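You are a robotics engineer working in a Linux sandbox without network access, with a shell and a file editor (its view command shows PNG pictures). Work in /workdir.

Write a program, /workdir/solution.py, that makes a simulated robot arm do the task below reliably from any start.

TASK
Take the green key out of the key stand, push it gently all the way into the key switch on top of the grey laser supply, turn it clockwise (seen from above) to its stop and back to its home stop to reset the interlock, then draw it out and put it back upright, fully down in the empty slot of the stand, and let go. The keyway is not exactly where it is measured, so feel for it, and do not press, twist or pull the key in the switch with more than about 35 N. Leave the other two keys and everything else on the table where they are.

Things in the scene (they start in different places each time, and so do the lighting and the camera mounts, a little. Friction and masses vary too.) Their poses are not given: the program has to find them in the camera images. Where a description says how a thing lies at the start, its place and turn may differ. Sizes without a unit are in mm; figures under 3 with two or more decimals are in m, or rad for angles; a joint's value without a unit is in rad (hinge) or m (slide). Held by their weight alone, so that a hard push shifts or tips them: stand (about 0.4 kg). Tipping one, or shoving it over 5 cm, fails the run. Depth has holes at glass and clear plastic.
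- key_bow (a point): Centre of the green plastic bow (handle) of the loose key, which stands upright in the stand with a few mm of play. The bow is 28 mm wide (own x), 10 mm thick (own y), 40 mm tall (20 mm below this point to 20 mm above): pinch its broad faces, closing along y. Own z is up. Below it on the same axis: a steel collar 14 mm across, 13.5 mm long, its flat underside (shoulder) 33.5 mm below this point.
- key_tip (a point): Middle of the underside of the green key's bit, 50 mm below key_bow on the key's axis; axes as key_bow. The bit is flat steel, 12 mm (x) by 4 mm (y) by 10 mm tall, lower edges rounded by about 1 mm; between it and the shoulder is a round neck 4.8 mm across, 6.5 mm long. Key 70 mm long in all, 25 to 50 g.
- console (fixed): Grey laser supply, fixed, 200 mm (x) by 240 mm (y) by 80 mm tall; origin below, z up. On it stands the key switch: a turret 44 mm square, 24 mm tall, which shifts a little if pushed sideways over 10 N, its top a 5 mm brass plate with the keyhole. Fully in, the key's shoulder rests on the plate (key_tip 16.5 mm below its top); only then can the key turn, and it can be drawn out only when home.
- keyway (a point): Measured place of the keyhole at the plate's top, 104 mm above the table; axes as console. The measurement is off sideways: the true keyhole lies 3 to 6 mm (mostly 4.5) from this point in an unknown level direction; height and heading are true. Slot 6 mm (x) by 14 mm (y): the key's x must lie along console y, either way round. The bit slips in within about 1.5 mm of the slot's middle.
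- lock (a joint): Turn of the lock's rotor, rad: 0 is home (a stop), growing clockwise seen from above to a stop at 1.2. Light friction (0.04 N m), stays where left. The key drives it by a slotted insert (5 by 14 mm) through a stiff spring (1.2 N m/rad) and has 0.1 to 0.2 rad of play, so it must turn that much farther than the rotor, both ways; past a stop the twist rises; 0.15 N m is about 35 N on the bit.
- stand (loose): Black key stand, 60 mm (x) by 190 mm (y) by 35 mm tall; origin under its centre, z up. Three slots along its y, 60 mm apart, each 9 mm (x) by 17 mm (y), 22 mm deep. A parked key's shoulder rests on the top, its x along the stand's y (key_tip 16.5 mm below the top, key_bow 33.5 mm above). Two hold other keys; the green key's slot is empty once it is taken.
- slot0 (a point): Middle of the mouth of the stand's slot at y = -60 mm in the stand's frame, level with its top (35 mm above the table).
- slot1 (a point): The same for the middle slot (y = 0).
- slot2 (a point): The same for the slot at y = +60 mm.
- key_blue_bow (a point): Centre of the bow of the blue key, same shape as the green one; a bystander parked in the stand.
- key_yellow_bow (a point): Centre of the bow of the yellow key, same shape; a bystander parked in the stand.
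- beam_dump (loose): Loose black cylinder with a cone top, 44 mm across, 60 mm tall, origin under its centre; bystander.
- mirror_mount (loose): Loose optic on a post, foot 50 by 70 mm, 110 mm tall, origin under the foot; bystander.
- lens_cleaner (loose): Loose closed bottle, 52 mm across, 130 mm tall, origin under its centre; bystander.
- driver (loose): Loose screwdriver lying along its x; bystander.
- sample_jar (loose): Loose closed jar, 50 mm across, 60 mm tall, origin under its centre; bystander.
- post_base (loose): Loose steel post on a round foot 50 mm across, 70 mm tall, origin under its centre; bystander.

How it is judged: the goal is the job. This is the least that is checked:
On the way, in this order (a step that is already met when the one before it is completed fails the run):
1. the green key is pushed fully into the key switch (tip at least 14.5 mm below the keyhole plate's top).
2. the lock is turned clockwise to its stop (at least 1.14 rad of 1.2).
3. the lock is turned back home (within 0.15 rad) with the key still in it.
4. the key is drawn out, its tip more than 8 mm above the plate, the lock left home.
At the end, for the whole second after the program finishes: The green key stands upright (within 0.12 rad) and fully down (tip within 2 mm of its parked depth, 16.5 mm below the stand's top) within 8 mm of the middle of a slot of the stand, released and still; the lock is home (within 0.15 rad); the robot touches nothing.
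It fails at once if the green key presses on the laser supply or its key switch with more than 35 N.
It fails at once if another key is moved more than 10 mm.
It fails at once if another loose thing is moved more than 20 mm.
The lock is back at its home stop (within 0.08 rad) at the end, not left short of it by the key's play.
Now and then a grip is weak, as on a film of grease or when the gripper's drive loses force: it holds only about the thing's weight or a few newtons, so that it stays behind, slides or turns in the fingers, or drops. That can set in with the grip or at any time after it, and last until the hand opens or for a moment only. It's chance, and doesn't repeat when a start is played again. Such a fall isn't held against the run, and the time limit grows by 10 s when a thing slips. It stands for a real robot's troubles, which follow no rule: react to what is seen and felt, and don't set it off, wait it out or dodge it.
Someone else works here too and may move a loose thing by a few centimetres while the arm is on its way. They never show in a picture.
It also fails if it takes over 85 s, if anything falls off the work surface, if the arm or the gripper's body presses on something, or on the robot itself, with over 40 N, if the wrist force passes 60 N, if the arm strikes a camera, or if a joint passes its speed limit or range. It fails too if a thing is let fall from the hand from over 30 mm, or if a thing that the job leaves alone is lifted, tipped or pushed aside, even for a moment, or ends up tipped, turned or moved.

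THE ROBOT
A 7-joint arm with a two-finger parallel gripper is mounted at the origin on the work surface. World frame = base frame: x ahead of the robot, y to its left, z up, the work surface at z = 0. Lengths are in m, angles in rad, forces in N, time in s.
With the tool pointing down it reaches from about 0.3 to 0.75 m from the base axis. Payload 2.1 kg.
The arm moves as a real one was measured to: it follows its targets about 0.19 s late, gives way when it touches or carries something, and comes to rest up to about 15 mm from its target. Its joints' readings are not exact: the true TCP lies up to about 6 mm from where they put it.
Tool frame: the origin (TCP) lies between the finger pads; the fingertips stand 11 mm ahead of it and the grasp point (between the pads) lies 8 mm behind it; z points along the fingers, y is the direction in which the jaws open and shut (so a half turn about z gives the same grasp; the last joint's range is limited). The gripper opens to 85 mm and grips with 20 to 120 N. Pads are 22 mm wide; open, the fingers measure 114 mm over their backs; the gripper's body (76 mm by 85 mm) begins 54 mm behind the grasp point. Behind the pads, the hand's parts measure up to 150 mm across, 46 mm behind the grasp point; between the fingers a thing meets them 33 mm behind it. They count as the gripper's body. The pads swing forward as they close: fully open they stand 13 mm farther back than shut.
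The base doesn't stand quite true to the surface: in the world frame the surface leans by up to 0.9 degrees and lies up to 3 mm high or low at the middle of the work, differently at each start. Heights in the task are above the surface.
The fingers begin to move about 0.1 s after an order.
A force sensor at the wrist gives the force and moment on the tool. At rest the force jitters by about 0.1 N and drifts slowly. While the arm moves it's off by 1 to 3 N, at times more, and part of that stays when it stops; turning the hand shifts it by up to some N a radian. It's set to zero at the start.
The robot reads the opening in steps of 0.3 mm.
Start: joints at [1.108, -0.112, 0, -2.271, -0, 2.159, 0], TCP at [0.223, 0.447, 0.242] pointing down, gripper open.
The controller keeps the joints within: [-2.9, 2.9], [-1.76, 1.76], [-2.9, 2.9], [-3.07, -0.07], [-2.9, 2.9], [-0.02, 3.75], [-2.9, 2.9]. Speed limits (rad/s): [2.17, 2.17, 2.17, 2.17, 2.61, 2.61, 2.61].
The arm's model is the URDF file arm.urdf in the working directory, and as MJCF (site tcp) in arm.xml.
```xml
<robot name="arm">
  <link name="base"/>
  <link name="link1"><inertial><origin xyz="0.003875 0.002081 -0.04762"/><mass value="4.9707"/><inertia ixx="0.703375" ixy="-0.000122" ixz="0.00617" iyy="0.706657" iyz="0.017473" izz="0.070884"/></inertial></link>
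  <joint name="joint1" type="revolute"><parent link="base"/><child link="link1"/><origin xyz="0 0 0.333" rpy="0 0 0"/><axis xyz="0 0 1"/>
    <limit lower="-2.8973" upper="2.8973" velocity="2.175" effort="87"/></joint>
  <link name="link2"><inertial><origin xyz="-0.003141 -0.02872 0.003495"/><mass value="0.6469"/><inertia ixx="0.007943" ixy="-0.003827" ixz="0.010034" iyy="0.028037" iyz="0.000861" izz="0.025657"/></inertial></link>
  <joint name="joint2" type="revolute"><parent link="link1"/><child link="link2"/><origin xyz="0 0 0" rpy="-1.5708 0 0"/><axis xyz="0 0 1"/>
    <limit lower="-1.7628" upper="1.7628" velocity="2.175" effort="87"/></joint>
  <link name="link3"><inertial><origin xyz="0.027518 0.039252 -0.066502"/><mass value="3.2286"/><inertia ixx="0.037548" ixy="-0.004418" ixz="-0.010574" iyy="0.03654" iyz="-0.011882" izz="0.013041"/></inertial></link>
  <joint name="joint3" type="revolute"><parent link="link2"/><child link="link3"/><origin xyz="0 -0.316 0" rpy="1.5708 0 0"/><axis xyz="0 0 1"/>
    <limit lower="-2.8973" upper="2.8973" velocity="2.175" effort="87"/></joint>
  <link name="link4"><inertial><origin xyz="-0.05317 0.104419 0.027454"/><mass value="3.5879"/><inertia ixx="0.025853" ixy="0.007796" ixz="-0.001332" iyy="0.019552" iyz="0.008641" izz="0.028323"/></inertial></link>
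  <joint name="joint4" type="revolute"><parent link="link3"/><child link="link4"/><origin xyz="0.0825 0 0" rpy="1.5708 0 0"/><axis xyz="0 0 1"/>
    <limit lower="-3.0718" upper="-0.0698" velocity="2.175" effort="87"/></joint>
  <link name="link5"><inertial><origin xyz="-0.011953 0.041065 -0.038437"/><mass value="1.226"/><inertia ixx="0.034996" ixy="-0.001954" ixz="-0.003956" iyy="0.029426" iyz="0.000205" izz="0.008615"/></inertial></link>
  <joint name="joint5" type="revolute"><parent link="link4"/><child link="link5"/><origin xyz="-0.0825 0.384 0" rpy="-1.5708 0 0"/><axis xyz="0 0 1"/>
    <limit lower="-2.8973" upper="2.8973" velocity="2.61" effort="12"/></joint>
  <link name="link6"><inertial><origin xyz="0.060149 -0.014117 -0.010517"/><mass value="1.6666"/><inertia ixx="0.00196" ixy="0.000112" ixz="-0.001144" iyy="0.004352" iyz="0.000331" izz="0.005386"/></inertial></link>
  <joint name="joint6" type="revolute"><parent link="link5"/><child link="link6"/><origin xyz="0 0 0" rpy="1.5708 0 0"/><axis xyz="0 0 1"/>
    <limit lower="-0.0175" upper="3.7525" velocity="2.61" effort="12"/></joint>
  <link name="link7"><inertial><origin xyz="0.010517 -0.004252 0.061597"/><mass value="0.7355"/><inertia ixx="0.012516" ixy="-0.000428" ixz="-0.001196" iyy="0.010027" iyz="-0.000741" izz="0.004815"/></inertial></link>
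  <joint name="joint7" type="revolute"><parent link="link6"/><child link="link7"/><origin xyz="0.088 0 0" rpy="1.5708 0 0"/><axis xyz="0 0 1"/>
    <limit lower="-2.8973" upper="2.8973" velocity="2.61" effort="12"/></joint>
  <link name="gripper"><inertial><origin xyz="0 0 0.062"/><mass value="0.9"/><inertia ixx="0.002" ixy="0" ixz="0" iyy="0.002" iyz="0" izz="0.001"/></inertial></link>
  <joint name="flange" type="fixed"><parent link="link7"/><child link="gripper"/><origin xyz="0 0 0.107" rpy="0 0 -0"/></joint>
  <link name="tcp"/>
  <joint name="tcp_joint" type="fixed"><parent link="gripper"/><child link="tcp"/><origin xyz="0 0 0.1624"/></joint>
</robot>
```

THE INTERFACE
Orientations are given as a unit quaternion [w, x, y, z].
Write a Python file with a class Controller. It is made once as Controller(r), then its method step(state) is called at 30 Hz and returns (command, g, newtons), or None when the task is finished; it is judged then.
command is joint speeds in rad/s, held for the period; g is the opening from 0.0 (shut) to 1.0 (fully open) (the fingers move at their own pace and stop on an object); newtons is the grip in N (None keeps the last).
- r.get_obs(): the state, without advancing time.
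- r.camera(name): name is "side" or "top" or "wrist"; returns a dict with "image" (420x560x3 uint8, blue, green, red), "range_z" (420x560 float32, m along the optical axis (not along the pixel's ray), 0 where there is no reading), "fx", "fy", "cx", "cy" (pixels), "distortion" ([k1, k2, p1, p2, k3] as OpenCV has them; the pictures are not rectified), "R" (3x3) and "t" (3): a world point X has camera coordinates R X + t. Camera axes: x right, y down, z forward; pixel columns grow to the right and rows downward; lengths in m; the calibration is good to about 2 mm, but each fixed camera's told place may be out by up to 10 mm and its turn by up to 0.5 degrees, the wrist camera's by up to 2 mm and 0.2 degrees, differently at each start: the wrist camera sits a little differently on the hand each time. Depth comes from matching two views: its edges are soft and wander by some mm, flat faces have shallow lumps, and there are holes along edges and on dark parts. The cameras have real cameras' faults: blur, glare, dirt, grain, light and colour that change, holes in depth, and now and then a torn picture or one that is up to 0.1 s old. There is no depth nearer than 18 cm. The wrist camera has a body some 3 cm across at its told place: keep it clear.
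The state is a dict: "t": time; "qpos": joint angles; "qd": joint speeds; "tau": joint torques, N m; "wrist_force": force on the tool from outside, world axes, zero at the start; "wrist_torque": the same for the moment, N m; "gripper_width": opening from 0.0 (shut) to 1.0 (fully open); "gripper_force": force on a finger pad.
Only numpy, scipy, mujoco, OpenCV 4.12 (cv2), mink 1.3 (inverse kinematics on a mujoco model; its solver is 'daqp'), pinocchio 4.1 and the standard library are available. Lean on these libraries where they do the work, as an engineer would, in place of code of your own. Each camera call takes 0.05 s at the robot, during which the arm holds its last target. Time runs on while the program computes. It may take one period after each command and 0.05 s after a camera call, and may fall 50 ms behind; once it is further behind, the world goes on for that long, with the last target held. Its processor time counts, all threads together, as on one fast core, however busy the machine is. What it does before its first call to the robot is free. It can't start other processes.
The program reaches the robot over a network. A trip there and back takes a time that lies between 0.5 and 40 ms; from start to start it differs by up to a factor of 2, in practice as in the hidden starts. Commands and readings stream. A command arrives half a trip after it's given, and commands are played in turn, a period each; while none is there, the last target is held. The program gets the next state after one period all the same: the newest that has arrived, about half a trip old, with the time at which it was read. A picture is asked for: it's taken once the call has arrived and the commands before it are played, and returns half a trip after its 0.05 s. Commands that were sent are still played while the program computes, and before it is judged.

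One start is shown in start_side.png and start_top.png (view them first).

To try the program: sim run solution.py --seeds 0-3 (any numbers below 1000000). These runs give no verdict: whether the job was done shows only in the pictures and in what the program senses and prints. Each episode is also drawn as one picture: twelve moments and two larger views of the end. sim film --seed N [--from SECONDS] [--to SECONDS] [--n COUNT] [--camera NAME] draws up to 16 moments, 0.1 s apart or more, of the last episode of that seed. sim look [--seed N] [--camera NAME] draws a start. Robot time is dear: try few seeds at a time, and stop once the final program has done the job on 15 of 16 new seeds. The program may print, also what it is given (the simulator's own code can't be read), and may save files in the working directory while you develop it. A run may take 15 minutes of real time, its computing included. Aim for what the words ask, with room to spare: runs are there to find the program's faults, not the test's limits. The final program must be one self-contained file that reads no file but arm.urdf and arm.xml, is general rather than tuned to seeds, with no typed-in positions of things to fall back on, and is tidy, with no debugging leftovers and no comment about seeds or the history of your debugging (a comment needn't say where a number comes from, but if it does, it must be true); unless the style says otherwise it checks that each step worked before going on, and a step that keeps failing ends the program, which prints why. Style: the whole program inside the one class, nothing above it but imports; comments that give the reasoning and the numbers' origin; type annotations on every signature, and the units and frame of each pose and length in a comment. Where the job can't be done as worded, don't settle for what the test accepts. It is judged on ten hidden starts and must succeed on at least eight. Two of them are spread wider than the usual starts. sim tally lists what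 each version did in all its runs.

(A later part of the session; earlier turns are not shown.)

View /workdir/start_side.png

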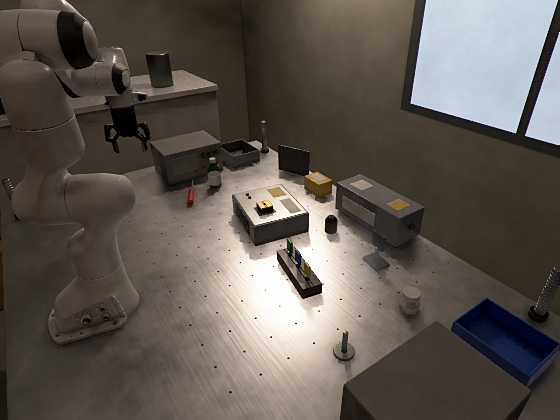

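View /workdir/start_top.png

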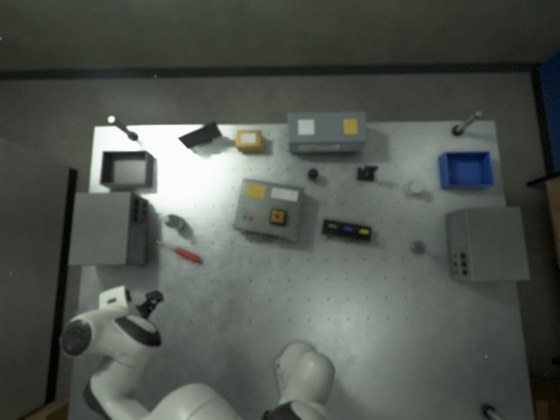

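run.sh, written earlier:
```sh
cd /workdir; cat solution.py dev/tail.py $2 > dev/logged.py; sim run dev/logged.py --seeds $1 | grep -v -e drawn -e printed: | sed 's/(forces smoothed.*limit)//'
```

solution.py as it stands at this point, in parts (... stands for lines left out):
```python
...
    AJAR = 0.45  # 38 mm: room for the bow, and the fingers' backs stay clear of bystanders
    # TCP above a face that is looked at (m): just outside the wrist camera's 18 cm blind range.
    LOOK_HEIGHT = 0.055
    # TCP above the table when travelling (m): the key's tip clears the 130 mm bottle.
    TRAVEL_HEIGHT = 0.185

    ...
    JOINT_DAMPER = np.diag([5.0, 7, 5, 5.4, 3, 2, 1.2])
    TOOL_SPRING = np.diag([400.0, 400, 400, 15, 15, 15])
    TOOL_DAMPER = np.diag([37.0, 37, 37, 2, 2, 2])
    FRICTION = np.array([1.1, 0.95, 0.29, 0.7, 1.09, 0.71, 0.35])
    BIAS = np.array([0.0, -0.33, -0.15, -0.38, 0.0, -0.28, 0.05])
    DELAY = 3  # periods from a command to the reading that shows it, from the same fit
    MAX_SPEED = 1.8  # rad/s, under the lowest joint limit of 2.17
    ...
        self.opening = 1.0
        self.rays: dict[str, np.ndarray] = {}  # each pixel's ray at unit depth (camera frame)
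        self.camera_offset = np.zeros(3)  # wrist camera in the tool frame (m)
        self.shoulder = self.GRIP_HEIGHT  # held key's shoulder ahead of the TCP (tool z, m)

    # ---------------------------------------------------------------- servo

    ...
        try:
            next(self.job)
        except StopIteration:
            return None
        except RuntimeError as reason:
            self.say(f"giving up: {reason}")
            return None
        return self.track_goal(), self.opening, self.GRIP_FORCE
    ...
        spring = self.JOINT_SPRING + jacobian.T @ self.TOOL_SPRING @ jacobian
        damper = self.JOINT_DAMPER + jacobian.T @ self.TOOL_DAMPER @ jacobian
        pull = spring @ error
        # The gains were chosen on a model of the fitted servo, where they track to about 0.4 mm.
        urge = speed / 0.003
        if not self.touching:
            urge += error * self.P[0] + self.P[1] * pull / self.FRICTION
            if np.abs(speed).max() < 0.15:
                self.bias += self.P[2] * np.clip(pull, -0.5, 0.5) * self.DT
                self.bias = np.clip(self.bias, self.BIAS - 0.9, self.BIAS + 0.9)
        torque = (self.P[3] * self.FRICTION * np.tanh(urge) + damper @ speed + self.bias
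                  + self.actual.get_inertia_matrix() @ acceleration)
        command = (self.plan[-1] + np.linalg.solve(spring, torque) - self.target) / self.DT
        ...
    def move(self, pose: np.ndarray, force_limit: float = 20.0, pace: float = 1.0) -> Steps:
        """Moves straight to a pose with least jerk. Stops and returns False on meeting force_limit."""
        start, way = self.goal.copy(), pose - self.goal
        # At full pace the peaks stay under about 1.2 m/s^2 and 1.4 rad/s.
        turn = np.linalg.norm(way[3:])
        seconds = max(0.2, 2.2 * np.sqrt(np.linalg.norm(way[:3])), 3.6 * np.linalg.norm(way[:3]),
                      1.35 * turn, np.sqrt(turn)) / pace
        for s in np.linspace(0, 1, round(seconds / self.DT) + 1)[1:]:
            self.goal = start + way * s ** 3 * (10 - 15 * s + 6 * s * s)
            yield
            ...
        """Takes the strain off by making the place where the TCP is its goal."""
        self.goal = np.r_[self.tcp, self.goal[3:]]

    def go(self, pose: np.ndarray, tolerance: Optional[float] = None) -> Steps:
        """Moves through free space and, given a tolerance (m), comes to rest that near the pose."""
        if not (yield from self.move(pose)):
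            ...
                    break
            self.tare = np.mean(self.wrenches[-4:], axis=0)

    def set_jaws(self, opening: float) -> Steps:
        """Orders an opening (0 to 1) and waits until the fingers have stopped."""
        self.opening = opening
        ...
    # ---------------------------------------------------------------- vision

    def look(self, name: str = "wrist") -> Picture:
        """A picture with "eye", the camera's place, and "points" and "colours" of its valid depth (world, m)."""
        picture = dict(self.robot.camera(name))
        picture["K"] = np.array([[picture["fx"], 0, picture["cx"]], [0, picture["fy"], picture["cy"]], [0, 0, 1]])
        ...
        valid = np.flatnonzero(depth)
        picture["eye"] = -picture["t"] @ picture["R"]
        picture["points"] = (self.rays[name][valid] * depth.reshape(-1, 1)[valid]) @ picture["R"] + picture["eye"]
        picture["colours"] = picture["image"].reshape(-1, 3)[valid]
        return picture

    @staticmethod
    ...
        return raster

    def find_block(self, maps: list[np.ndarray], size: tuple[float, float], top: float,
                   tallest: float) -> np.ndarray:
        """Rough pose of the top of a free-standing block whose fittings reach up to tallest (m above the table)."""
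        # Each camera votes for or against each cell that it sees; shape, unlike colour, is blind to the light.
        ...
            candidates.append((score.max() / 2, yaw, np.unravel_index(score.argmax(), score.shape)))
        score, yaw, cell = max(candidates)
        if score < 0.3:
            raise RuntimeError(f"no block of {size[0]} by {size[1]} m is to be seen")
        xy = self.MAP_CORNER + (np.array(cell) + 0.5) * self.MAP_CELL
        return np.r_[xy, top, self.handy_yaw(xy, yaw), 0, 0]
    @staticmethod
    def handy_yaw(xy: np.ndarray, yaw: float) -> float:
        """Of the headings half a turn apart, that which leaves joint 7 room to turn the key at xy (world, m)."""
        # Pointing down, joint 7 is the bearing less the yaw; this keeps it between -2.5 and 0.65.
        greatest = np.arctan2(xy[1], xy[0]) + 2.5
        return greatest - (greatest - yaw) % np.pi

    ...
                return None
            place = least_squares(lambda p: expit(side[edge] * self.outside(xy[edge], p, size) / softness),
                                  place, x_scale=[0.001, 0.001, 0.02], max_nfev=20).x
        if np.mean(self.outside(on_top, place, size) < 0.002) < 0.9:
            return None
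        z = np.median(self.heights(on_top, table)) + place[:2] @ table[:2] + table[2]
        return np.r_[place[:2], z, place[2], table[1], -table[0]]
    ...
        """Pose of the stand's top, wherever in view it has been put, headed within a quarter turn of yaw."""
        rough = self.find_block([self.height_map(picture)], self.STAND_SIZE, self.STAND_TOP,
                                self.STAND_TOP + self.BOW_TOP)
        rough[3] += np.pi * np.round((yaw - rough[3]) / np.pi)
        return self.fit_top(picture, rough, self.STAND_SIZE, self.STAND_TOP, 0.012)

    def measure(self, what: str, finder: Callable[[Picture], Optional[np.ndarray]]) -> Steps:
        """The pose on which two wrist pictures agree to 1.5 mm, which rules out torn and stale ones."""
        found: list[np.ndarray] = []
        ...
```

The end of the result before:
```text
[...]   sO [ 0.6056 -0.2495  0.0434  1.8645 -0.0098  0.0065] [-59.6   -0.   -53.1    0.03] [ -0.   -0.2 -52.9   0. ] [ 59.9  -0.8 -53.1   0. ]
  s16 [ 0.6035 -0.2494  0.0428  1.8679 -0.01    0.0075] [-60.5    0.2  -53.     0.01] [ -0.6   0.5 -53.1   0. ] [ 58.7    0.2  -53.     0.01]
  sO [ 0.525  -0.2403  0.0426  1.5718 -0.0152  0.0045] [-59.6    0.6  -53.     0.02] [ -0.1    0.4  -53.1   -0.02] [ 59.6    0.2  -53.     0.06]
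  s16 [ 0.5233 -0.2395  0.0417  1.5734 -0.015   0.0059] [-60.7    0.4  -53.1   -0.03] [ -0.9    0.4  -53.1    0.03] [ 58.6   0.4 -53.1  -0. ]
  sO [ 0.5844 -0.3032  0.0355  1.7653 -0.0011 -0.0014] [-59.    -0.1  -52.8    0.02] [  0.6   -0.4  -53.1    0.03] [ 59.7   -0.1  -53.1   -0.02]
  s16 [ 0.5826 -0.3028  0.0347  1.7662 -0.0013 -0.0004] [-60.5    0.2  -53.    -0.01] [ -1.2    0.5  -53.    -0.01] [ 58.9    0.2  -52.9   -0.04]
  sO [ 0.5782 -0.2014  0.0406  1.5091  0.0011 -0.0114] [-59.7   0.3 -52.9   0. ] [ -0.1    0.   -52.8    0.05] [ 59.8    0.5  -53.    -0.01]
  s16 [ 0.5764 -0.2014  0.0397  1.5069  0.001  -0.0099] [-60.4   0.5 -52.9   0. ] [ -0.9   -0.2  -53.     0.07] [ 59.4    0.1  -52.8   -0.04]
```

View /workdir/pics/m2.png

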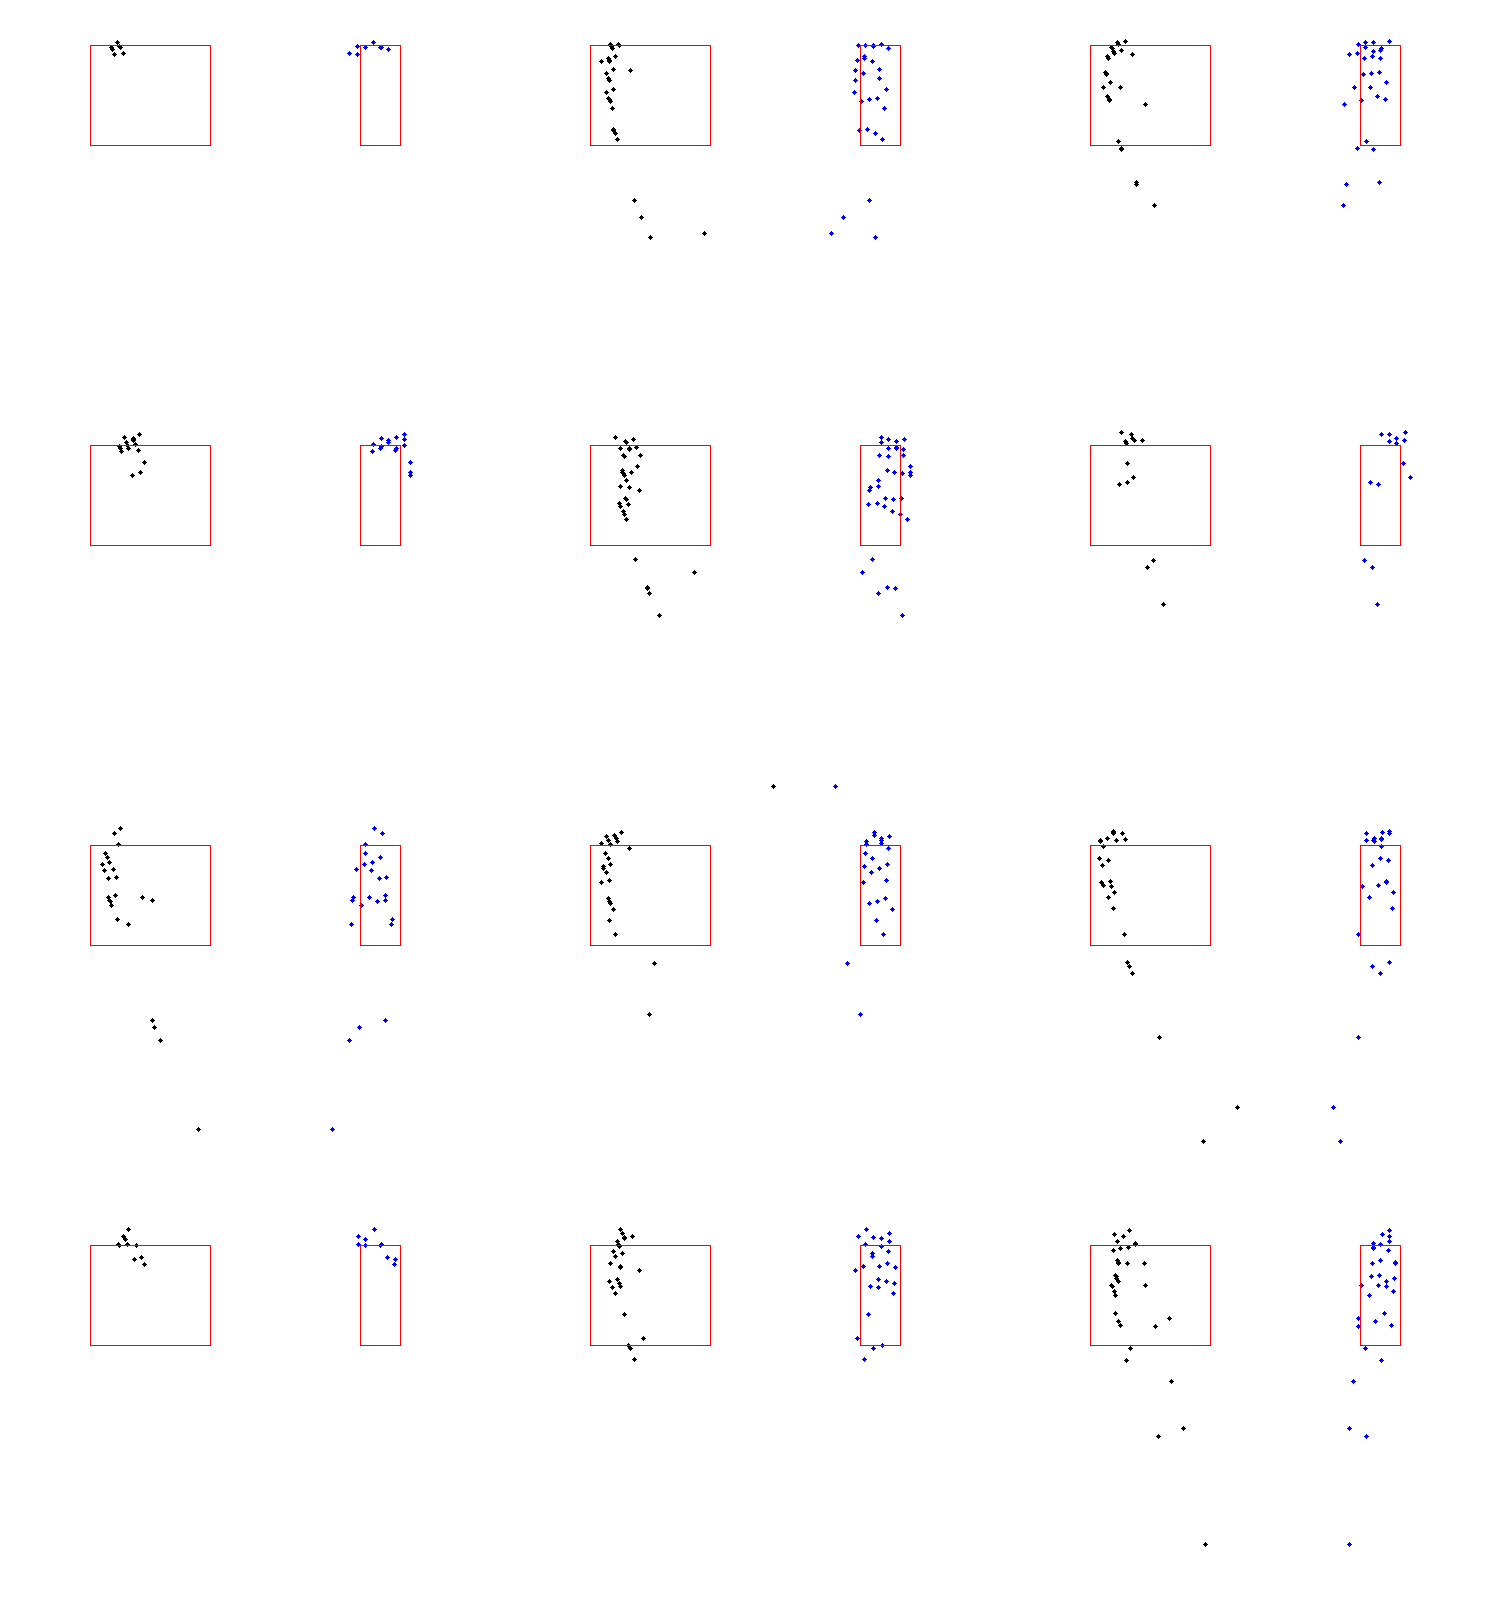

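```bash
cd /workdir; python - <<'E'
s=open('solution.py').read()
def rep(a,b):
    global s
    assert s.count(a)==1,a
    s=s.replace(a,b)
rep('''    FRICTION = np.array([1.1, 0.95, 0.29, 0.7, 1.09, 0.71, 0.35])
''','''    # Joint 1 gets its friction in small motions (1.1 N m in long ones); with more it hunts.
    FRICTION = np.array([0.7, 0.87, 0.26, 0.68, 1.0, 0.71, 0.32])
''')
rep('''        # The gains were chosen on a model of the fitted servo, where they track to about 0.4 mm.
''','''        # Friction is made up for in the direction in which a joint is meant to go or is being pulled.
        # With these gains a steady creep is on its line to about 0.5 mm after a second.
''')
rep("error * self.P[0] + self.P[1] * pull","error / 0.0014 + 4 * pull");rep("self.P[2]","1.7");rep("self.P[3] * ","")
rep('''        self.shoulder = self.GRIP_HEIGHT  # held key's shoulder ahead of the TCP (tool z, m)
''','''        self.tip = np.zeros(3)  # the held key's tip in the tool frame (m)
        self.held_gap = 0.0  # between the pads just after gripping (m)
        self.slipped = False  # the key has moved in the fingers since it was gripped
        self.stand = np.zeros(6)  # pose of the stand's top when last seen
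        self.slot: Optional[float] = None  # the green key's slot, as one of SLOTS
''')
rep('''    # TCP above the table when''','''    # Key's tip above a socket before it creeps in (m): a second's run-up at CREEP (m/s).
    HOVER, CREEP = 0.013, 0.012
    # TCP above the table when''')
rep('''        # At full pace the peaks stay under about 1.2 m/s^2 and 1.4 rad/s.
        turn = np.linalg.norm(way[3:])
        seconds = max(0.2, 2.2 * np.sqrt(np.linalg.norm(way[:3])), 3.6 * np.linalg.norm(way[:3]),
                      1.35 * turn, np.sqrt(turn)) / pace
''','''        # At full pace the peaks stay under about 0.8 m/s^2, 0.6 m/s and 1.3 rad/s.
        length, turn = np.linalg.norm(way[:3]), np.linalg.norm(way[3:])
        seconds = max(0.2, 2.7 * np.sqrt(length), 3.2 * length, 1.5 * turn, np.sqrt(turn)) / pace
''')
a=s.index("    def go(self");b=s.index("    def set_jaws")
s=s[:a]+'''    def go(self, pose: np.ndarray, rest: float = 0.0) -> Steps:
        """Moves through free space; after a rest (s) there, the force sensor is tared."""
        self.touching = False
        if not (yield from self.move(pose)):
            raise RuntimeError("the hand met something on its way")
        if rest:
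            yield from self.wait(rest)
            self.tare = np.mean(self.wrenches[-4:], axis=0)

'''+s[b:]
rep('''"points" and "colours" of its valid depth''','''the "points" of its valid depth''')
rep('''        picture["colours"] = picture["image"].reshape(-1, 3)[valid]
''','')
rep('''                   tallest: float) -> np.ndarray:''','''                   tallest: float) -> Optional[np.ndarray]:''')
rep('''            raise RuntimeError(f"no block of {size[0]} by {size[1]} m is to be seen")''','''            return None''')
rep("between -2.5 and 0.65","between -2.6 and 0.55");rep("xy[0]) + 2.5","xy[0]) + 2.6")
rep('''        if np.mean(self.outside(on_top, place, size) < 0.002) < 0.9:
''','''        misplaced = np.sum(side * self.outside(xy, place, size) > 0.002)
        if misplaced > 0.06 * len(on_top) or np.linalg.norm(place[:2] - guess[:2]) > 1.5 * slack:
''')
rep('''        rough[3] += np.pi''','''        if rough is None:
            return None
        rough[3] += np.pi''')
a=s.index("    def measure(self")
s=s[:a]+'''    def find_slot(self, picture: Picture) -> Optional[np.ndarray]:
        """Socket of the green key's slot from the stand's edges near it; the overview's heading is kept."""
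        stand = self.fit_top(picture, self.stand, self.STAND_SIZE, self.STAND_TOP, 0.008)
        return None if stand is None else np.r_[self.above(stand, 0, self.slot)[:3], self.stand[3], stand[4:]]

    def find_key(self, picture: Picture, socket: np.ndarray) -> Optional[np.ndarray]:
        """Pose of the shoulder of the key that stands in a socket, fully down or not, from its bow's top."""
        local = (picture["points"] - socket[:3]) @ self.rotation(socket)
        near = (np.hypot(local[:, 0], local[:, 1]) < 0.02) & (np.abs(local[:, 2] + self.BOW_TOP + 0.007) < 0.012)
        if near.sum() < 60:
            return None
        top = np.median(self.heights(picture["points"][near], self.fit_table(picture["points"])))
        bow = self.fit_top(picture, socket, self.BOW_SIZE, top, 0.008)
        # Seen aslant, the rounded bow measures about 1 mm nearer the camera than from straight above.
        return None if bow is None else self.above(bow, -self.BOW_TOP, 0.001)

    def find_green(self, picture: Picture) -> Optional[np.ndarray]:
        """[distance of the green key along the stand] (m). Comparing the three bows cancels the light's tint."""
        patch = np.dstack(np.mgrid[-10:11, -3:4]) / 1000 @ self.rotation(self.stand)[:, :2].T
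        tops = [self.above(self.stand, self.BOW_TOP, x)[:3] for x in self.SLOTS]
        scores = [np.median(self.greenness(self.colours_at(picture, top + patch))) for top in tops]
        return np.array([self.SLOTS[np.argmax(scores)]]) if np.diff(np.sort(scores))[-1] > 0.06 else None

    def find_tip(self, picture: Picture, socket: np.ndarray) -> Optional[np.ndarray]:
        """The held key's tip in the tool frame (m), while it hangs over a socket.

        Only the bit reaches out of the camera's blind range. Seeing it with the camera that saw
        the socket cancels the error of that camera's mount.
        """
        to_tool = picture["R"].T @ self.camera_axes
        local = (picture["points"] - picture["eye"]) @ to_tool + self.camera_offset
        floor = min(self.height_over(socket) - 0.004, 0.085)
        local = local[(np.abs(local[:, 0]) < 0.025) & (np.abs(local[:, 1]) < 0.008) & (local[:, 2] < floor)]
        if len(local) < 12:
            return None
        # The bit's lower corner is on the steepest ray, and the whole bit within 7 pixels (0.03) of it.
        slant = (local[:, 0] - self.camera_offset[0]) / (local[:, 2] - self.camera_offset[2])
        order = np.argsort(slant)
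        bit = local[(slant < slant[order[3]] + 0.03) & (local[:, 2] > np.percentile(local[order[:12], 2], 25) - 0.014)]
        if len(bit) < 12 or np.ptp(np.percentile(bit[:, 1], [15, 85])) > 0.005:
            return None  # too broad for the 4 mm bit: this is the bow, which has slid into view
        # Soft depth edges put the middle of these points 5 mm short of the tip's axis and 7 mm above it.
        return np.median(bit, axis=0) + [0.005, 0, 0.007]

    def green_between_pads(self) -> bool:
        """Whether the bow is where the open jaws will close: greener there than 10 mm to either side."""
        x, y = np.mgrid[-20:11, -12:13] / 1000  # tool frame (m), at the level of the bow's top
        local = np.dstack([x, y, np.full(x.shape, self.GRIP_HEIGHT - self.BOW_TOP)])
        green = np.median(self.greenness(self.colours_at(self.look(), self.tcp + local @ self.axes.T)), axis=0)
        return bool(green[np.abs(y[0]) < 0.004].mean() > green[np.abs(y[0]) > 0.0095].max() + 0.02)

    def measure(self, finder: Callable[[Picture], Optional[np.ndarray]], agreement: float = 0.0015) -> Steps:
        """The mean of two wrist pictures' findings that agree (m), which rules out torn and stale ones, or None."""
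        found: list[np.ndarray] = []
        for _ in range(5):
            finding = finder(self.look())
            yield
            if finding is not None:
                for other in found:
                    if np.linalg.norm(finding[:3] - other[:3]) < agreement:
                        return (finding + other) / 2
                found.append(finding)
        return None

    def sight_tip(self, socket: np.ndarray) -> Steps:
        """Updates where the key's tip is in the hand and notes a slip. Returns whether the tip was seen."""
        tip = yield from self.measure(lambda picture: self.find_tip(picture, socket), 0.003)
        if tip is None:
            return False
        # Less than this is within the errors of the grip, the camera's mount and its depth.
        if abs(tip[0] - self.tip[0]) > 0.004 or abs(tip[2] - self.tip[2]) > 0.004:
            self.say("the key has shifted in the fingers")
            self.tip, self.slipped = tip, True
        else:
            self.tip[:2] = tip[:2]
        return True

    # ---------------------------------------------------------------- finding things

    def survey(self) -> Steps:
        """Finds stand and console roughly with the fixed cameras; returns the pose of the console's top."""
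        wrist = self.look()
        self.camera_offset, self.camera_axes = (wrist["eye"] - self.tcp) @ self.axes, wrist["R"] @ self.axes
        for _ in range(3):
            maps = [self.height_map(self.look(name)) for name in ("top", "side")]
            console = self.find_block(maps, self.CONSOLE_SIZE, self.CONSOLE_TOP, self.PLATE_TOP)
            stand = self.find_block(maps, self.STAND_SIZE, self.STAND_TOP, self.STAND_TOP + self.BOW_TOP)
            yield
            if console is not None and stand is not None:
                self.stand = stand
                return console
        raise RuntimeError("the fixed cameras do not find the laser supply and the key stand")

    def locate_keyhole(self, console: np.ndarray) -> Steps:
        """Returns the keyhole's socket, seen from where the key will hover so that the joints' errors cancel."""
        for shift in (0.0, 0.025, -0.025):  # m; glare and depth holes move with the viewpoint
            yield from self.go(self.above(console, 0.14, shift), 0.35)
            switch = yield from self.measure(lambda picture: self.find_switch(picture, console), 0.004)
            if switch is None:
                continue
            yield from self.go(self.above(switch, self.LOOK_HEIGHT, shift), 0.5)
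            keyhole = yield from self.measure(lambda picture: self.find_keyhole(picture, switch), 0.001)
            yield from self.rise()
            if keyhole is not None:
                return keyhole
        raise RuntimeError("the wrist camera does not find the keyhole")

    def locate_slot(self) -> Steps:
        """Returns the socket of the green key's slot, the hand above it. The stand may have been moved."""
        for shift in (0.0, 0.02, -0.02, 0.04):  # m
            yield from self.rise()
            over = self.above(self.stand, self.TRAVEL_HEIGHT - self.STAND_TOP,
                              shift - self.camera_offset[0], -self.camera_offset[1])
            yield from self.go(over, 0.35)
            stand = yield from self.measure(lambda picture: self.find_stand(picture, self.stand[3]), 0.003)
            if stand is None:
                continue
            self.stand = stand
            if self.slot is None:
                green = yield from self.measure(self.find_green)
                if green is None:
                    continue
                self.slot = float(green[0])
            yield from self.go(self.above(stand, self.BOW_TOP + self.LOOK_HEIGHT + 0.01, self.slot), 0.4)
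            slot = yield from self.measure(self.find_slot)
            if slot is not None:
                return slot
        raise RuntimeError("the wrist camera does not find the stand and the green key's slot")

    def rise(self) -> Steps:
        """Goes straight up to travelling height, unless the hand is about there."""
        if self.goal[2] < self.TRAVEL_HEIGHT - 0.01:
            yield from self.go(self.above(self.goal, self.TRAVEL_HEIGHT - self.goal[2]))

    # ---------------------------------------------------------------- handling the key

    def holding(self) -> bool:
        """Whether the jaws are shut on something about as thick as the bow."""
        return self.opening == 0 and self.gap() > self.BOW_SIZE[1] / 2

    def grip_is_sound(self) -> bool:
        """No slip has been noticed, the pads still press, and the key has not prised them apart."""
        return (not self.slipped and abs(self.gap() - self.held_gap) < 0.0015
                and self.state["gripper_force"] > self.GRIP_FORCE / 4)

    def depth_in(self, socket: np.ndarray) -> float:
        """How far the held key's tip is below a socket's mouth (m)."""
        return self.tip[2] - self.height_over(socket)

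    def comply(self, press: float, speed: float) -> None:
        """One period of giving way sideways while seeking a downward force (N), no faster than speed (m/s)."""
        force = self.felt()[:3]
        sideways = np.sign(force[:2]) * np.maximum(np.abs(force[:2]) - 1.0, 0)  # the first N may be sensor error
        self.goal[:2] += np.clip(0.002 * sideways, -0.008, 0.008) * self.DT
        self.goal = self.above(self.goal, np.clip(0.003 * (force[2] - press), -speed, speed) * self.DT)

    def grip(self, socket: np.ndarray) -> Steps:
        """From the look above a socket, grips the key in it. Returns False, back up there, if that fails."""
        key = yield from self.measure(lambda picture: self.find_key(picture, socket))
        if key is None:
            return False
        # A key found twice in one place has not been moved, however poor its colour looks.
        unmoved = np.linalg.norm(key[:3] - self.key_seen) < 0.003
        self.key_seen = key[:3]
        if abs(key[3] - socket[3]) < 0.12:
            key[3] = socket[3]  # within its play the closing pads straighten it
        self.opening = self.AJAR
        clear = yield from self.move(self.above(key, self.GRIP_HEIGHT + 0.01), 8.0, pace=0.7)
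        clear = clear and (yield from self.move(self.above(key, self.GRIP_HEIGHT), 8.0, pace=0.25))
        yield from self.wait(0.1)
        if clear and (unmoved or self.green_between_pads()):
            self.touching = True
            yield from self.set_jaws(0.0)
            if abs(self.gap() - self.BOW_SIZE[1]) < 0.0025:
                self.tip = np.array([0, 0, self.height_over(key) + self.BLADE])
                self.held_gap, self.slipped = self.gap(), False
                return True
        self.say("the grip missed the bow")
        yield from self.let_go(socket)
        return False

    def let_go(self, socket: np.ndarray) -> Steps:
        """Opens the jaws and backs off to where the key in the socket can be looked at."""
        self.relax()
        yield from self.set_jaws(self.AJAR)
        yield from self.go(self.above(self.goal, self.BOW_TOP + self.LOOK_HEIGHT - self.height_over(socket)))
        self.opening = 1.0  # the fingers' depth shadows leave the key
        yield from self.go(self.goal, 0.25)

    def regrip(self, socket: np.ndarray) -> Steps:
        """Takes a fresh grip on the key while a socket holds it upright, and presses it home."""
        turned = np.r_[socket[:3], self.goal[3], socket[4:]]
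        yield from self.let_go(socket)
        for _ in range(3):
            if (yield from self.grip(turned)):
                if not (yield from self.press_home(socket)):
                    raise RuntimeError("the key will not go fully down after a fresh grip")
                return
        raise RuntimeError("the key cannot be gripped again")

    def press_home(self, socket: np.ndarray) -> Steps:
        """Slides a key that has entered a socket down to its shoulder. Returns whether it got there."""
        yaw, pressed = self.goal[3], 0
        margin = 0.0045 if self.slipped else 0.0015  # m; after a slip the tip's place is less certain
        for _ in range(150):
            self.touching |= np.linalg.norm(self.felt()[:3]) > 2.5
            self.comply(9.0, 0.018)
            yield
            if not self.holding() or self.depth_in(socket) > self.BLADE + 0.03:
                break
            pressed = pressed + 1 if self.felt()[2] > 4.0 else 0
            if pressed >= 4 and self.depth_in(socket) > self.BLADE - margin:
                # If the hand went deeper than the blade is long, the key was pushed up between the pads.
                self.slipped |= self.depth_in(socket) > self.BLADE + 0.003
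                return True
            # Caught on the insert under the plate: rocking within the key's play lets it in.
            rock = 0.05 * np.sin(0.25 * max(pressed - 8, 0))
            self.goal[3] += np.clip(yaw + rock - self.goal[3], -0.012, 0.012)
            if pressed > 58:
                break
        return False

    def insert(self, socket: np.ndarray, pitch: float, tries: int) -> Steps:
        """Feels for a socket with light touches on a grid (pitch in m), nearest first, and seats the key.

        The key is lifted between touches because friction on its tip would hold the soft arm back.
        """
        spots = sorted(((x, y) for x in range(-3, 4) for y in range(-3, 4)), key=lambda s: np.hypot(s[0], 1.1 * s[1]))
        for x, y in spots[:tries]:
            if not self.holding():
                return False
            yield from self.sight_tip(socket)
            hover = self.above(socket, self.tip[2] + self.HOVER, x * pitch - self.tip[0], y * pitch - self.tip[1])
            yield from self.go(hover, 0.4)
            # 5 N is above the sensor's error and lets the bit's rounded edges draw it in.
            while self.depth_in(socket) < 0.003 and self.felt()[2] < 5.0 and self.goal[2] > self.tcp[2] - 0.02:
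                self.goal = self.above(self.goal, -self.CREEP * self.DT)
                yield
            if self.depth_in(socket) >= 0.003 and (yield from self.press_home(socket)):
                return True
            self.say(f"the key stopped {1000 * self.depth_in(socket):.1f} mm in; feeling further")
            self.relax()
            yield from self.go(self.above(self.goal, self.depth_in(socket) + self.HOVER), 0.2)
        return False

    def draw(self, socket: np.ndarray) -> Steps:
        """Draws the gripped key out. If it slips, lowers it back in and returns False."""
        yield from self.move(np.r_[self.tcp, socket[3:]])
        yield from self.wait(0.1)
        self.relax()
        seat, stuck = self.goal.copy(), 0
        for _ in range(180):
            self.comply(-10.0, 0.025)
            yield
            if self.depth_in(socket) < -0.001:
                break
            # A bit caught under the plate is rocked until it lines up with the keyhole.
            stuck += self.felt()[2] < -6.0
            self.goal[3] = socket[3] + 0.08 * np.sin(0.15 * stuck)
        else:
            raise RuntimeError("the key does not come out under a pull of 10 N")
        yield from self.go(self.above(seat, self.BLADE + self.HOVER), 0.2)
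        seen = self.holding() and (yield from self.sight_tip(socket))
        if seen and self.grip_is_sound():
            return True
        self.say("the key did not come out firmly held; putting it down for a fresh grip")
        if seen and self.depth_in(socket) < -0.002:
            if not (yield from self.insert(socket, 0.002, 9)) and self.holding():
                raise RuntimeError("the slipped key will not go back in")
        elif self.holding():
            # Its bit is still in the socket: go back down until the shoulder lands.
            while self.goal[2] > seat[2] and self.felt()[2] < 4.0:
                self.comply(9.0, 0.025)
                yield
        return False

    def turn_to_stop(self, sense: int, stop: float) -> Steps:
        """Turns the key (sense -1: clockwise) until the rotor is felt to meet a stop. Returns whether it was.

        stop is the yaw (world, rad) at which a key without play would meet it. The sensor's zero
        wanders as the hand turns, so the stop is told by a rise over the running friction just
        before it: 0.035 N m, which with the friction and the arm's lag makes about 0.1 N m, or 23 N.
        """
        speed, running = 0.0, []
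        while (past := sense * (self.goal[3] - stop)) < 0.35 and self.grip_is_sound():
            # Up to 0.7 rad/s, slowing to 0.1 rad/s before the least play of 0.1 rad is used up.
            speed = min(speed + 2.5 * self.DT, 0.7, np.sqrt(0.1 ** 2 + 2.5 * max(0.05 - past, 0)))
            self.goal[3] += sense * speed * self.DT
            self.comply(3.0, 0.004)  # the shoulder stays on the plate, so that the bit clears it below
            yield
            twist = -sense * self.felt(5)[5]
            if -0.05 < past < 0.12:
                running.append(twist)
            if past > 0.15 and twist > np.mean(running) + 0.035:
                return True
            if twist > 0.14:  # jammed, and near the 0.15 N m allowed
                break
        return False

    def turn_lock(self, keyhole: np.ndarray, sense: int, stop: float) -> Steps:
        """Brings the lock to a stop, as turn_to_stop has it, gripping afresh when the turn fails."""
        for _ in range(4):
            if not self.grip_is_sound():
                self.say("the grip is weak; gripping the key afresh in the switch")
                yield from self.regrip(keyhole)
            if sense * (self.goal[3] - stop) > -0.1:
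                # Back through the whole play, so that the running friction is felt again.
                yield from self.move(np.r_[self.goal[:3], stop - sense * 0.5, self.goal[4:]], pace=0.6)
            if (yield from self.turn_to_stop(sense, stop)):
                return
            yield from self.move(self.goal - [0, 0, 0, sense * 0.08, 0, 0])  # unwinds the spring
        raise RuntimeError("the lock does not turn to its stop")

    # ---------------------------------------------------------------- the job

    def take_from_stand(self) -> Steps:
        """Ends with the green key firmly held just above its slot."""
        slot = yield from self.locate_slot()
        for _ in range(5):
            if not (yield from self.grip(slot)):
                slot = yield from self.locate_slot()
            elif (yield from self.draw(slot)):
                return
            else:
                yield from self.let_go(slot)
        raise RuntimeError("the green key cannot be taken from the stand")

    def put_in_switch(self, keyhole: np.ndarray) -> Steps:
        """Ends with the key held fully in the switch."""
        yield from self.rise()
        yield from self.go(self.above(keyhole, self.TRAVEL_HEIGHT - self.PLATE_TOP), 0.2)
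        # The bit slips in within 1.5 mm, so a 2.2 mm grid leaves no gaps.
        if not (yield from self.insert(keyhole, 0.0022, 21)):
            raise RuntimeError("the keyhole cannot be felt" if self.holding() else "the key has dropped")

    def take_from_switch(self, keyhole: np.ndarray) -> Steps:
        """Ends with the key firmly held just above the switch."""
        for _ in range(4):
            if (yield from self.draw(keyhole)):
                return
            yield from self.regrip(keyhole)
        raise RuntimeError("the key keeps slipping when it is drawn from the switch")

    def put_in_stand(self) -> Steps:
        """Ends with the key seen to stand fully down in its slot, and the hand clear above it."""
        for _ in range(4):
            slot = yield from self.locate_slot()
            if not (yield from self.insert(slot, 0.0035, 5)) and self.holding():
                continue
            yield from self.let_go(slot)
            key = yield from self.measure(lambda picture: self.find_key(picture, slot))
            if key is None:
                raise RuntimeError("the key is not to be seen in its slot")
            if abs(key[2] - slot[2]) < 0.002 and np.linalg.norm(key[:2] - slot[:2]) < 0.007:
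                return
            if not (yield from self.grip(slot)):
                break
        raise RuntimeError("the key will not go fully down in its slot")

    def do_job(self) -> Steps:
        """The whole task. The fixed switch is measured first, while the empty hand gives a clear view."""
        console = yield from self.survey()
        keyhole = yield from self.locate_keyhole(console)
        yield from self.take_from_stand()
        self.say("key taken from the stand")
        yield from self.put_in_switch(keyhole)
        self.say(f"key {1000 * self.depth_in(keyhole):.1f} mm deep in the switch")
        yield from self.turn_lock(keyhole, -1, keyhole[3] - self.LOCK_TRAVEL)
        self.say(f"far stop felt with the key at {keyhole[3] - self.goal[3]:.2f} rad")
        yield from self.turn_lock(keyhole, 1, keyhole[3])
        self.say(f"home stop felt with the key at {keyhole[3] - self.goal[3]:.2f} rad")
        yield from self.take_from_switch(keyhole)
        yield from self.put_in_stand()
        self.say("done: the key stands in its slot again")
'''
rep('''        self.tip = np.zeros(3)  #''','''        self.camera_axes = np.eye(3)  # the tool's axes, as columns in the wrist camera's frame
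        self.key_seen = np.zeros(3)  # the key's shoulder when last seen standing (world, m)
        self.tip = np.zeros(3)  #''')
open('solution.py','w').write(s)
E
cat >> dev/tail.py <<'E'
    def press_home(s,socket):
        f0=s.felt(6)[:3];o0=(s.tcp+s.axes@s.tip-socket[:3])@s.rotation(socket)*1e3
        ok=yield from super().press_home(socket);R=s.rotation(socket)
        s.say(f"   tip {(s.tip*1e3).round(1)} entry {o0[:2].round(1)} F {(f0@R).round(1)} seat {((s.tcp+s.axes@s.tip-socket[:3])@R*1e3).round(1)} F {(s.felt()[:3]@R).round(1)}");return ok
    def measure(s,f,a=.0015):
        import sys
        n=len(s._pics);who=sys._getframe(1).f_code.co_name;r=yield from super().measure(f,a)
        if len(s._pics)-n>2:s.say(f'   measure {who} took {len(s._pics)-n} {r is not None}')
        return r
    def locate_slot(s):
        a=s.stand.copy();r=yield from super().locate_slot();d=s.stand-a
        if np.hypot(*d[:2])>.02:s.say(f'   stand moved {d[:4].round(3)}')
        return r
E
bash dev/run.sh 10-17
```

```text
seed 10: stopped at 46.83 s: the program stopped with an error, or used up its computing time (46.83 s, 0.9 s of it while the program computed)
  peaks : {'wrist_N': 6.19, 'joint_speed': 0.47}
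    Traceback (most recent call last):
      File "/workdir/dev/logged.py", line 770, in step
        pickle.dump((s._log,s._pics),open(f'data/r_{s._id}.pkl','wb'));print('log',s._id)
        ~~~~~~~~~~~^^^^^^^^^^^^^^^^^^^^^^^^^^^^^^^^^^^^^^^^^^^^^^^^^^^
    OSError: [Errno 27] File too large
     13.7 s:    measure sight_tip took 5 False
     13.7 s: the key did not come out firmly held; putting it down for a fresh grip
     20.4 s: key taken from the stand
     23.6 s:    measure sight_tip took 5 True
     27.0 s:    tip [ 0.1  1.  44.5] entry [-0.1 -0. ] F [ 0.1 -0.3 -0.1] seat [ 0.2  0.4 16.9] F [-0.4 -1.8 -5.3]
     27.0 s: key 16.9 mm deep in the switch
     30.9 s: far stop felt with the key at 1.43 rad
     34.8 s: home stop felt with the key at -0.20 rad
     41.2 s:    measure sight_tip took 3 True
     45.0 s:    tip [ 0.3  1.4 44.5] entry [0.4 0.1] F [-0.1 -0.1 -0.2] seat [-0.6  1.  17.1] F [ 0.6 -0.7 -4.5]
     46.8 s: done: the key stands in its slot again
seed 11: ran (44.3 s, 0.97 s of it while the program computed)
  peaks : {'wrist_N': 6.19, 'joint_speed': 0.5}
     12.8 s: key taken from the stand
     18.8 s:    tip [ 1.4 -1.5 45.6] entry [ 0.  -0.1] F [-0.1  0.3 -0. ] seat [ 0.4 -0.4 20.7] F [-0.3 -2.5 -6.2]
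     18.8 s: key 20.7 mm deep in the switch
     18.8 s: the grip is weak; gripping the key afresh in the switch
     23.7 s:    tip [ 0.   0.  44.5] entry [-0.9  0.6] F [-0.1  0.1 -0.2] seat [-0.6  1.  16.9] F [-0.8 -1.7 -4.3]
     27.3 s: far stop felt with the key at 1.41 rad
     31.4 s: home stop felt with the key at -0.22 rad
     41.1 s:    tip [ 0.6 -0.8 44.5] entry [ 0.4 -0.4] F [0. 0. 0.] seat [-0.3  1.4 17.1] F [ 0.3 -0.9 -4.7]
     42.9 s: done: the key stands in its slot again
    log 2189327492
seed 12: ran (51.14 s, 1.0 s of it while the program computed)
  peaks : {'wrist_N': 7.39, 'joint_speed': 0.51}
     13.1 s:    measure sight_tip took 3 True
     13.1 s: key taken from the stand
     16.4 s:    measure sight_tip took 3 True
     16.4 s: the key has shifted in the fingers
     19.9 s:    tip [ 0.6 -0.2 49.2] entry [ 0.4 -0.4] F [-0.1 -0.  -0.3] seat [ 1.  -0.3 19. ] F [-0.9 -1.2 -5.3]
     19.9 s: key 19.0 mm deep in the switch
     19.9 s: the grip is weak; gripping the key afresh in the switch
     24.7 s:    tip [ 0.   0.  44.4] entry [0.2 0.6] F [-0.1 -2.3 -1.7] seat [ 0.3  0.5 16.7] F [-0.8 -2.  -5.6]
     28.3 s: far stop felt with the key at 1.40 rad
     28.9 s: the grip is weak; gripping the key afresh in the switch
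     33.7 s:    tip [ 0.   0.  44.8] entry [0.7 0.4] F [ 2.1 -0.8  0.2] seat [ 0.9  0.5 17.3] F [-0.6 -2.1 -5.1]
     37.7 s: home stop felt with the key at -0.22 rad
     47.9 s:    tip [-0.4 -0.9 44.8] entry [ 0.7 -0.2] F [ 0.  -0.1 -0.2] seat [ 0.4  0.9 17.6] F [ 0.1 -0.8 -4.2]
     49.8 s: done: the key stands in its slot again
    log 2189327487
seed 13: ran (8.0 s, 0.35 s of it while the program computed)
  peaks : {'wrist_N': 1.52, 'joint_speed': 0.64}
      4.2 s:    measure locate_keyhole took 5 False
      5.3 s:    measure locate_keyhole took 5 False
      6.7 s:    measure locate_keyhole took 5 False
      6.7 s: giving up: the wrist camera does not find the keyhole
    log 2189327492
seed 14: ran (46.16 s, 1.06 s of it while the program computed)
  peaks : {'wrist_N': 6.74, 'joint_speed': 0.59}
     13.3 s: key taken from the stand
     19.6 s:    tip [ 1.1 -0.6 45.2] entry [0.3 0.1] F [ 0.1 -0.2  0.5] seat [ 0.3  0.3 17.1] F [ 0.3 -1.6 -5.1]
     19.6 s: key 17.1 mm deep in the switch
     20.2 s: the grip is weak; gripping the key afresh in the switch
     25.3 s:    tip [ 0.   0.  44.6] entry [-0.9  0.4] F [ 0.  -0.1  0.3] seat [-0.8  0.9 17.2] F [ 0.1 -2.3 -5.5]
     28.8 s: far stop felt with the key at 1.41 rad
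     32.9 s: home stop felt with the key at -0.22 rad
     42.9 s:    tip [ 0.9 -0.7 44.6] entry [-0.4  0.2] F [-0.2  0.3  0. ] seat [-0.1  0.7 17.2] F [ 0.3 -0.4 -4.7]
     44.8 s: done: the key stands in its slot again
    log 2189534165
seed 15: ran (41.87 s, 0.93 s of it while the program computed)
  peaks : {'wrist_N': 6.38, 'joint_speed': 0.55}
     13.7 s: key taken from the stand
     17.1 s:    measure sight_tip took 3 True
     20.4 s:    tip [ 1.   0.9 45.3] entry [ 0. -0.] F [-0.2 -0.2 -0.1] seat [-0.2 -0.7 16.8] F [-0.8 -2.2 -5.6]
     20.4 s: key 16.8 mm deep in the switch
     24.2 s: far stop felt with the key at 1.42 rad
     28.3 s: home stop felt with the key at -0.21 rad
     38.7 s:    tip [ 1.3  1.6 45.3] entry [-0.2 -0.3] F [-0.1  0.3 -0.3] seat [-0.6  0.4 17. ] F [ 0.6 -1.6 -5.9]
     40.6 s: done: the key stands in its slot again
    log 2190104713
seed 16: ran (42.34 s, 0.89 s of it while the program computed)
  peaks : {'wrist_N': 5.05, 'joint_speed': 0.52}
     13.7 s: key taken from the stand
     17.3 s:    measure sight_tip took 4 True
     20.5 s:    tip [-0.  -0.5 45. ] entry [0.5 0.1] F [ 0.6  0.3 -0. ] seat [ 0.7 -0.3 17.1] F [ 0.4 -1.9 -4.3]
     20.5 s: key 17.1 mm deep in the switch
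     24.2 s: far stop felt with the key at 1.41 rad
     28.4 s: home stop felt with the key at -0.23 rad
     39.2 s:    tip [-0.3  0.  45. ] entry [-0.3  0.8] F [-0.4 -0.  -0.1] seat [-0.1  1.2 17.5] F [ 0.5 -0.6 -4.7]
     41.0 s: done: the key stands in its slot again
    log 2190222490
seed 17: ran (37.36 s, 0.71 s of it while the program computed)
  peaks : {'wrist_N': 7.18, 'joint_speed': 0.47}
     13.2 s:    measure sight_tip took 3 True
     13.2 s: key taken from the stand
     16.2 s:    measure sight_tip took 3 True
     19.5 s:    tip [ 1.4 -0.7 44.9] entry [0.2 0.1] F [-0.1  0.   0. ] seat [-0.  -0.2 16.7] F [-0.4 -2.  -5.1]
     19.5 s: key 16.7 mm deep in the switch
     36.1 s: giving up: the lock does not turn to its stop
    log 2190267426
8 run
```

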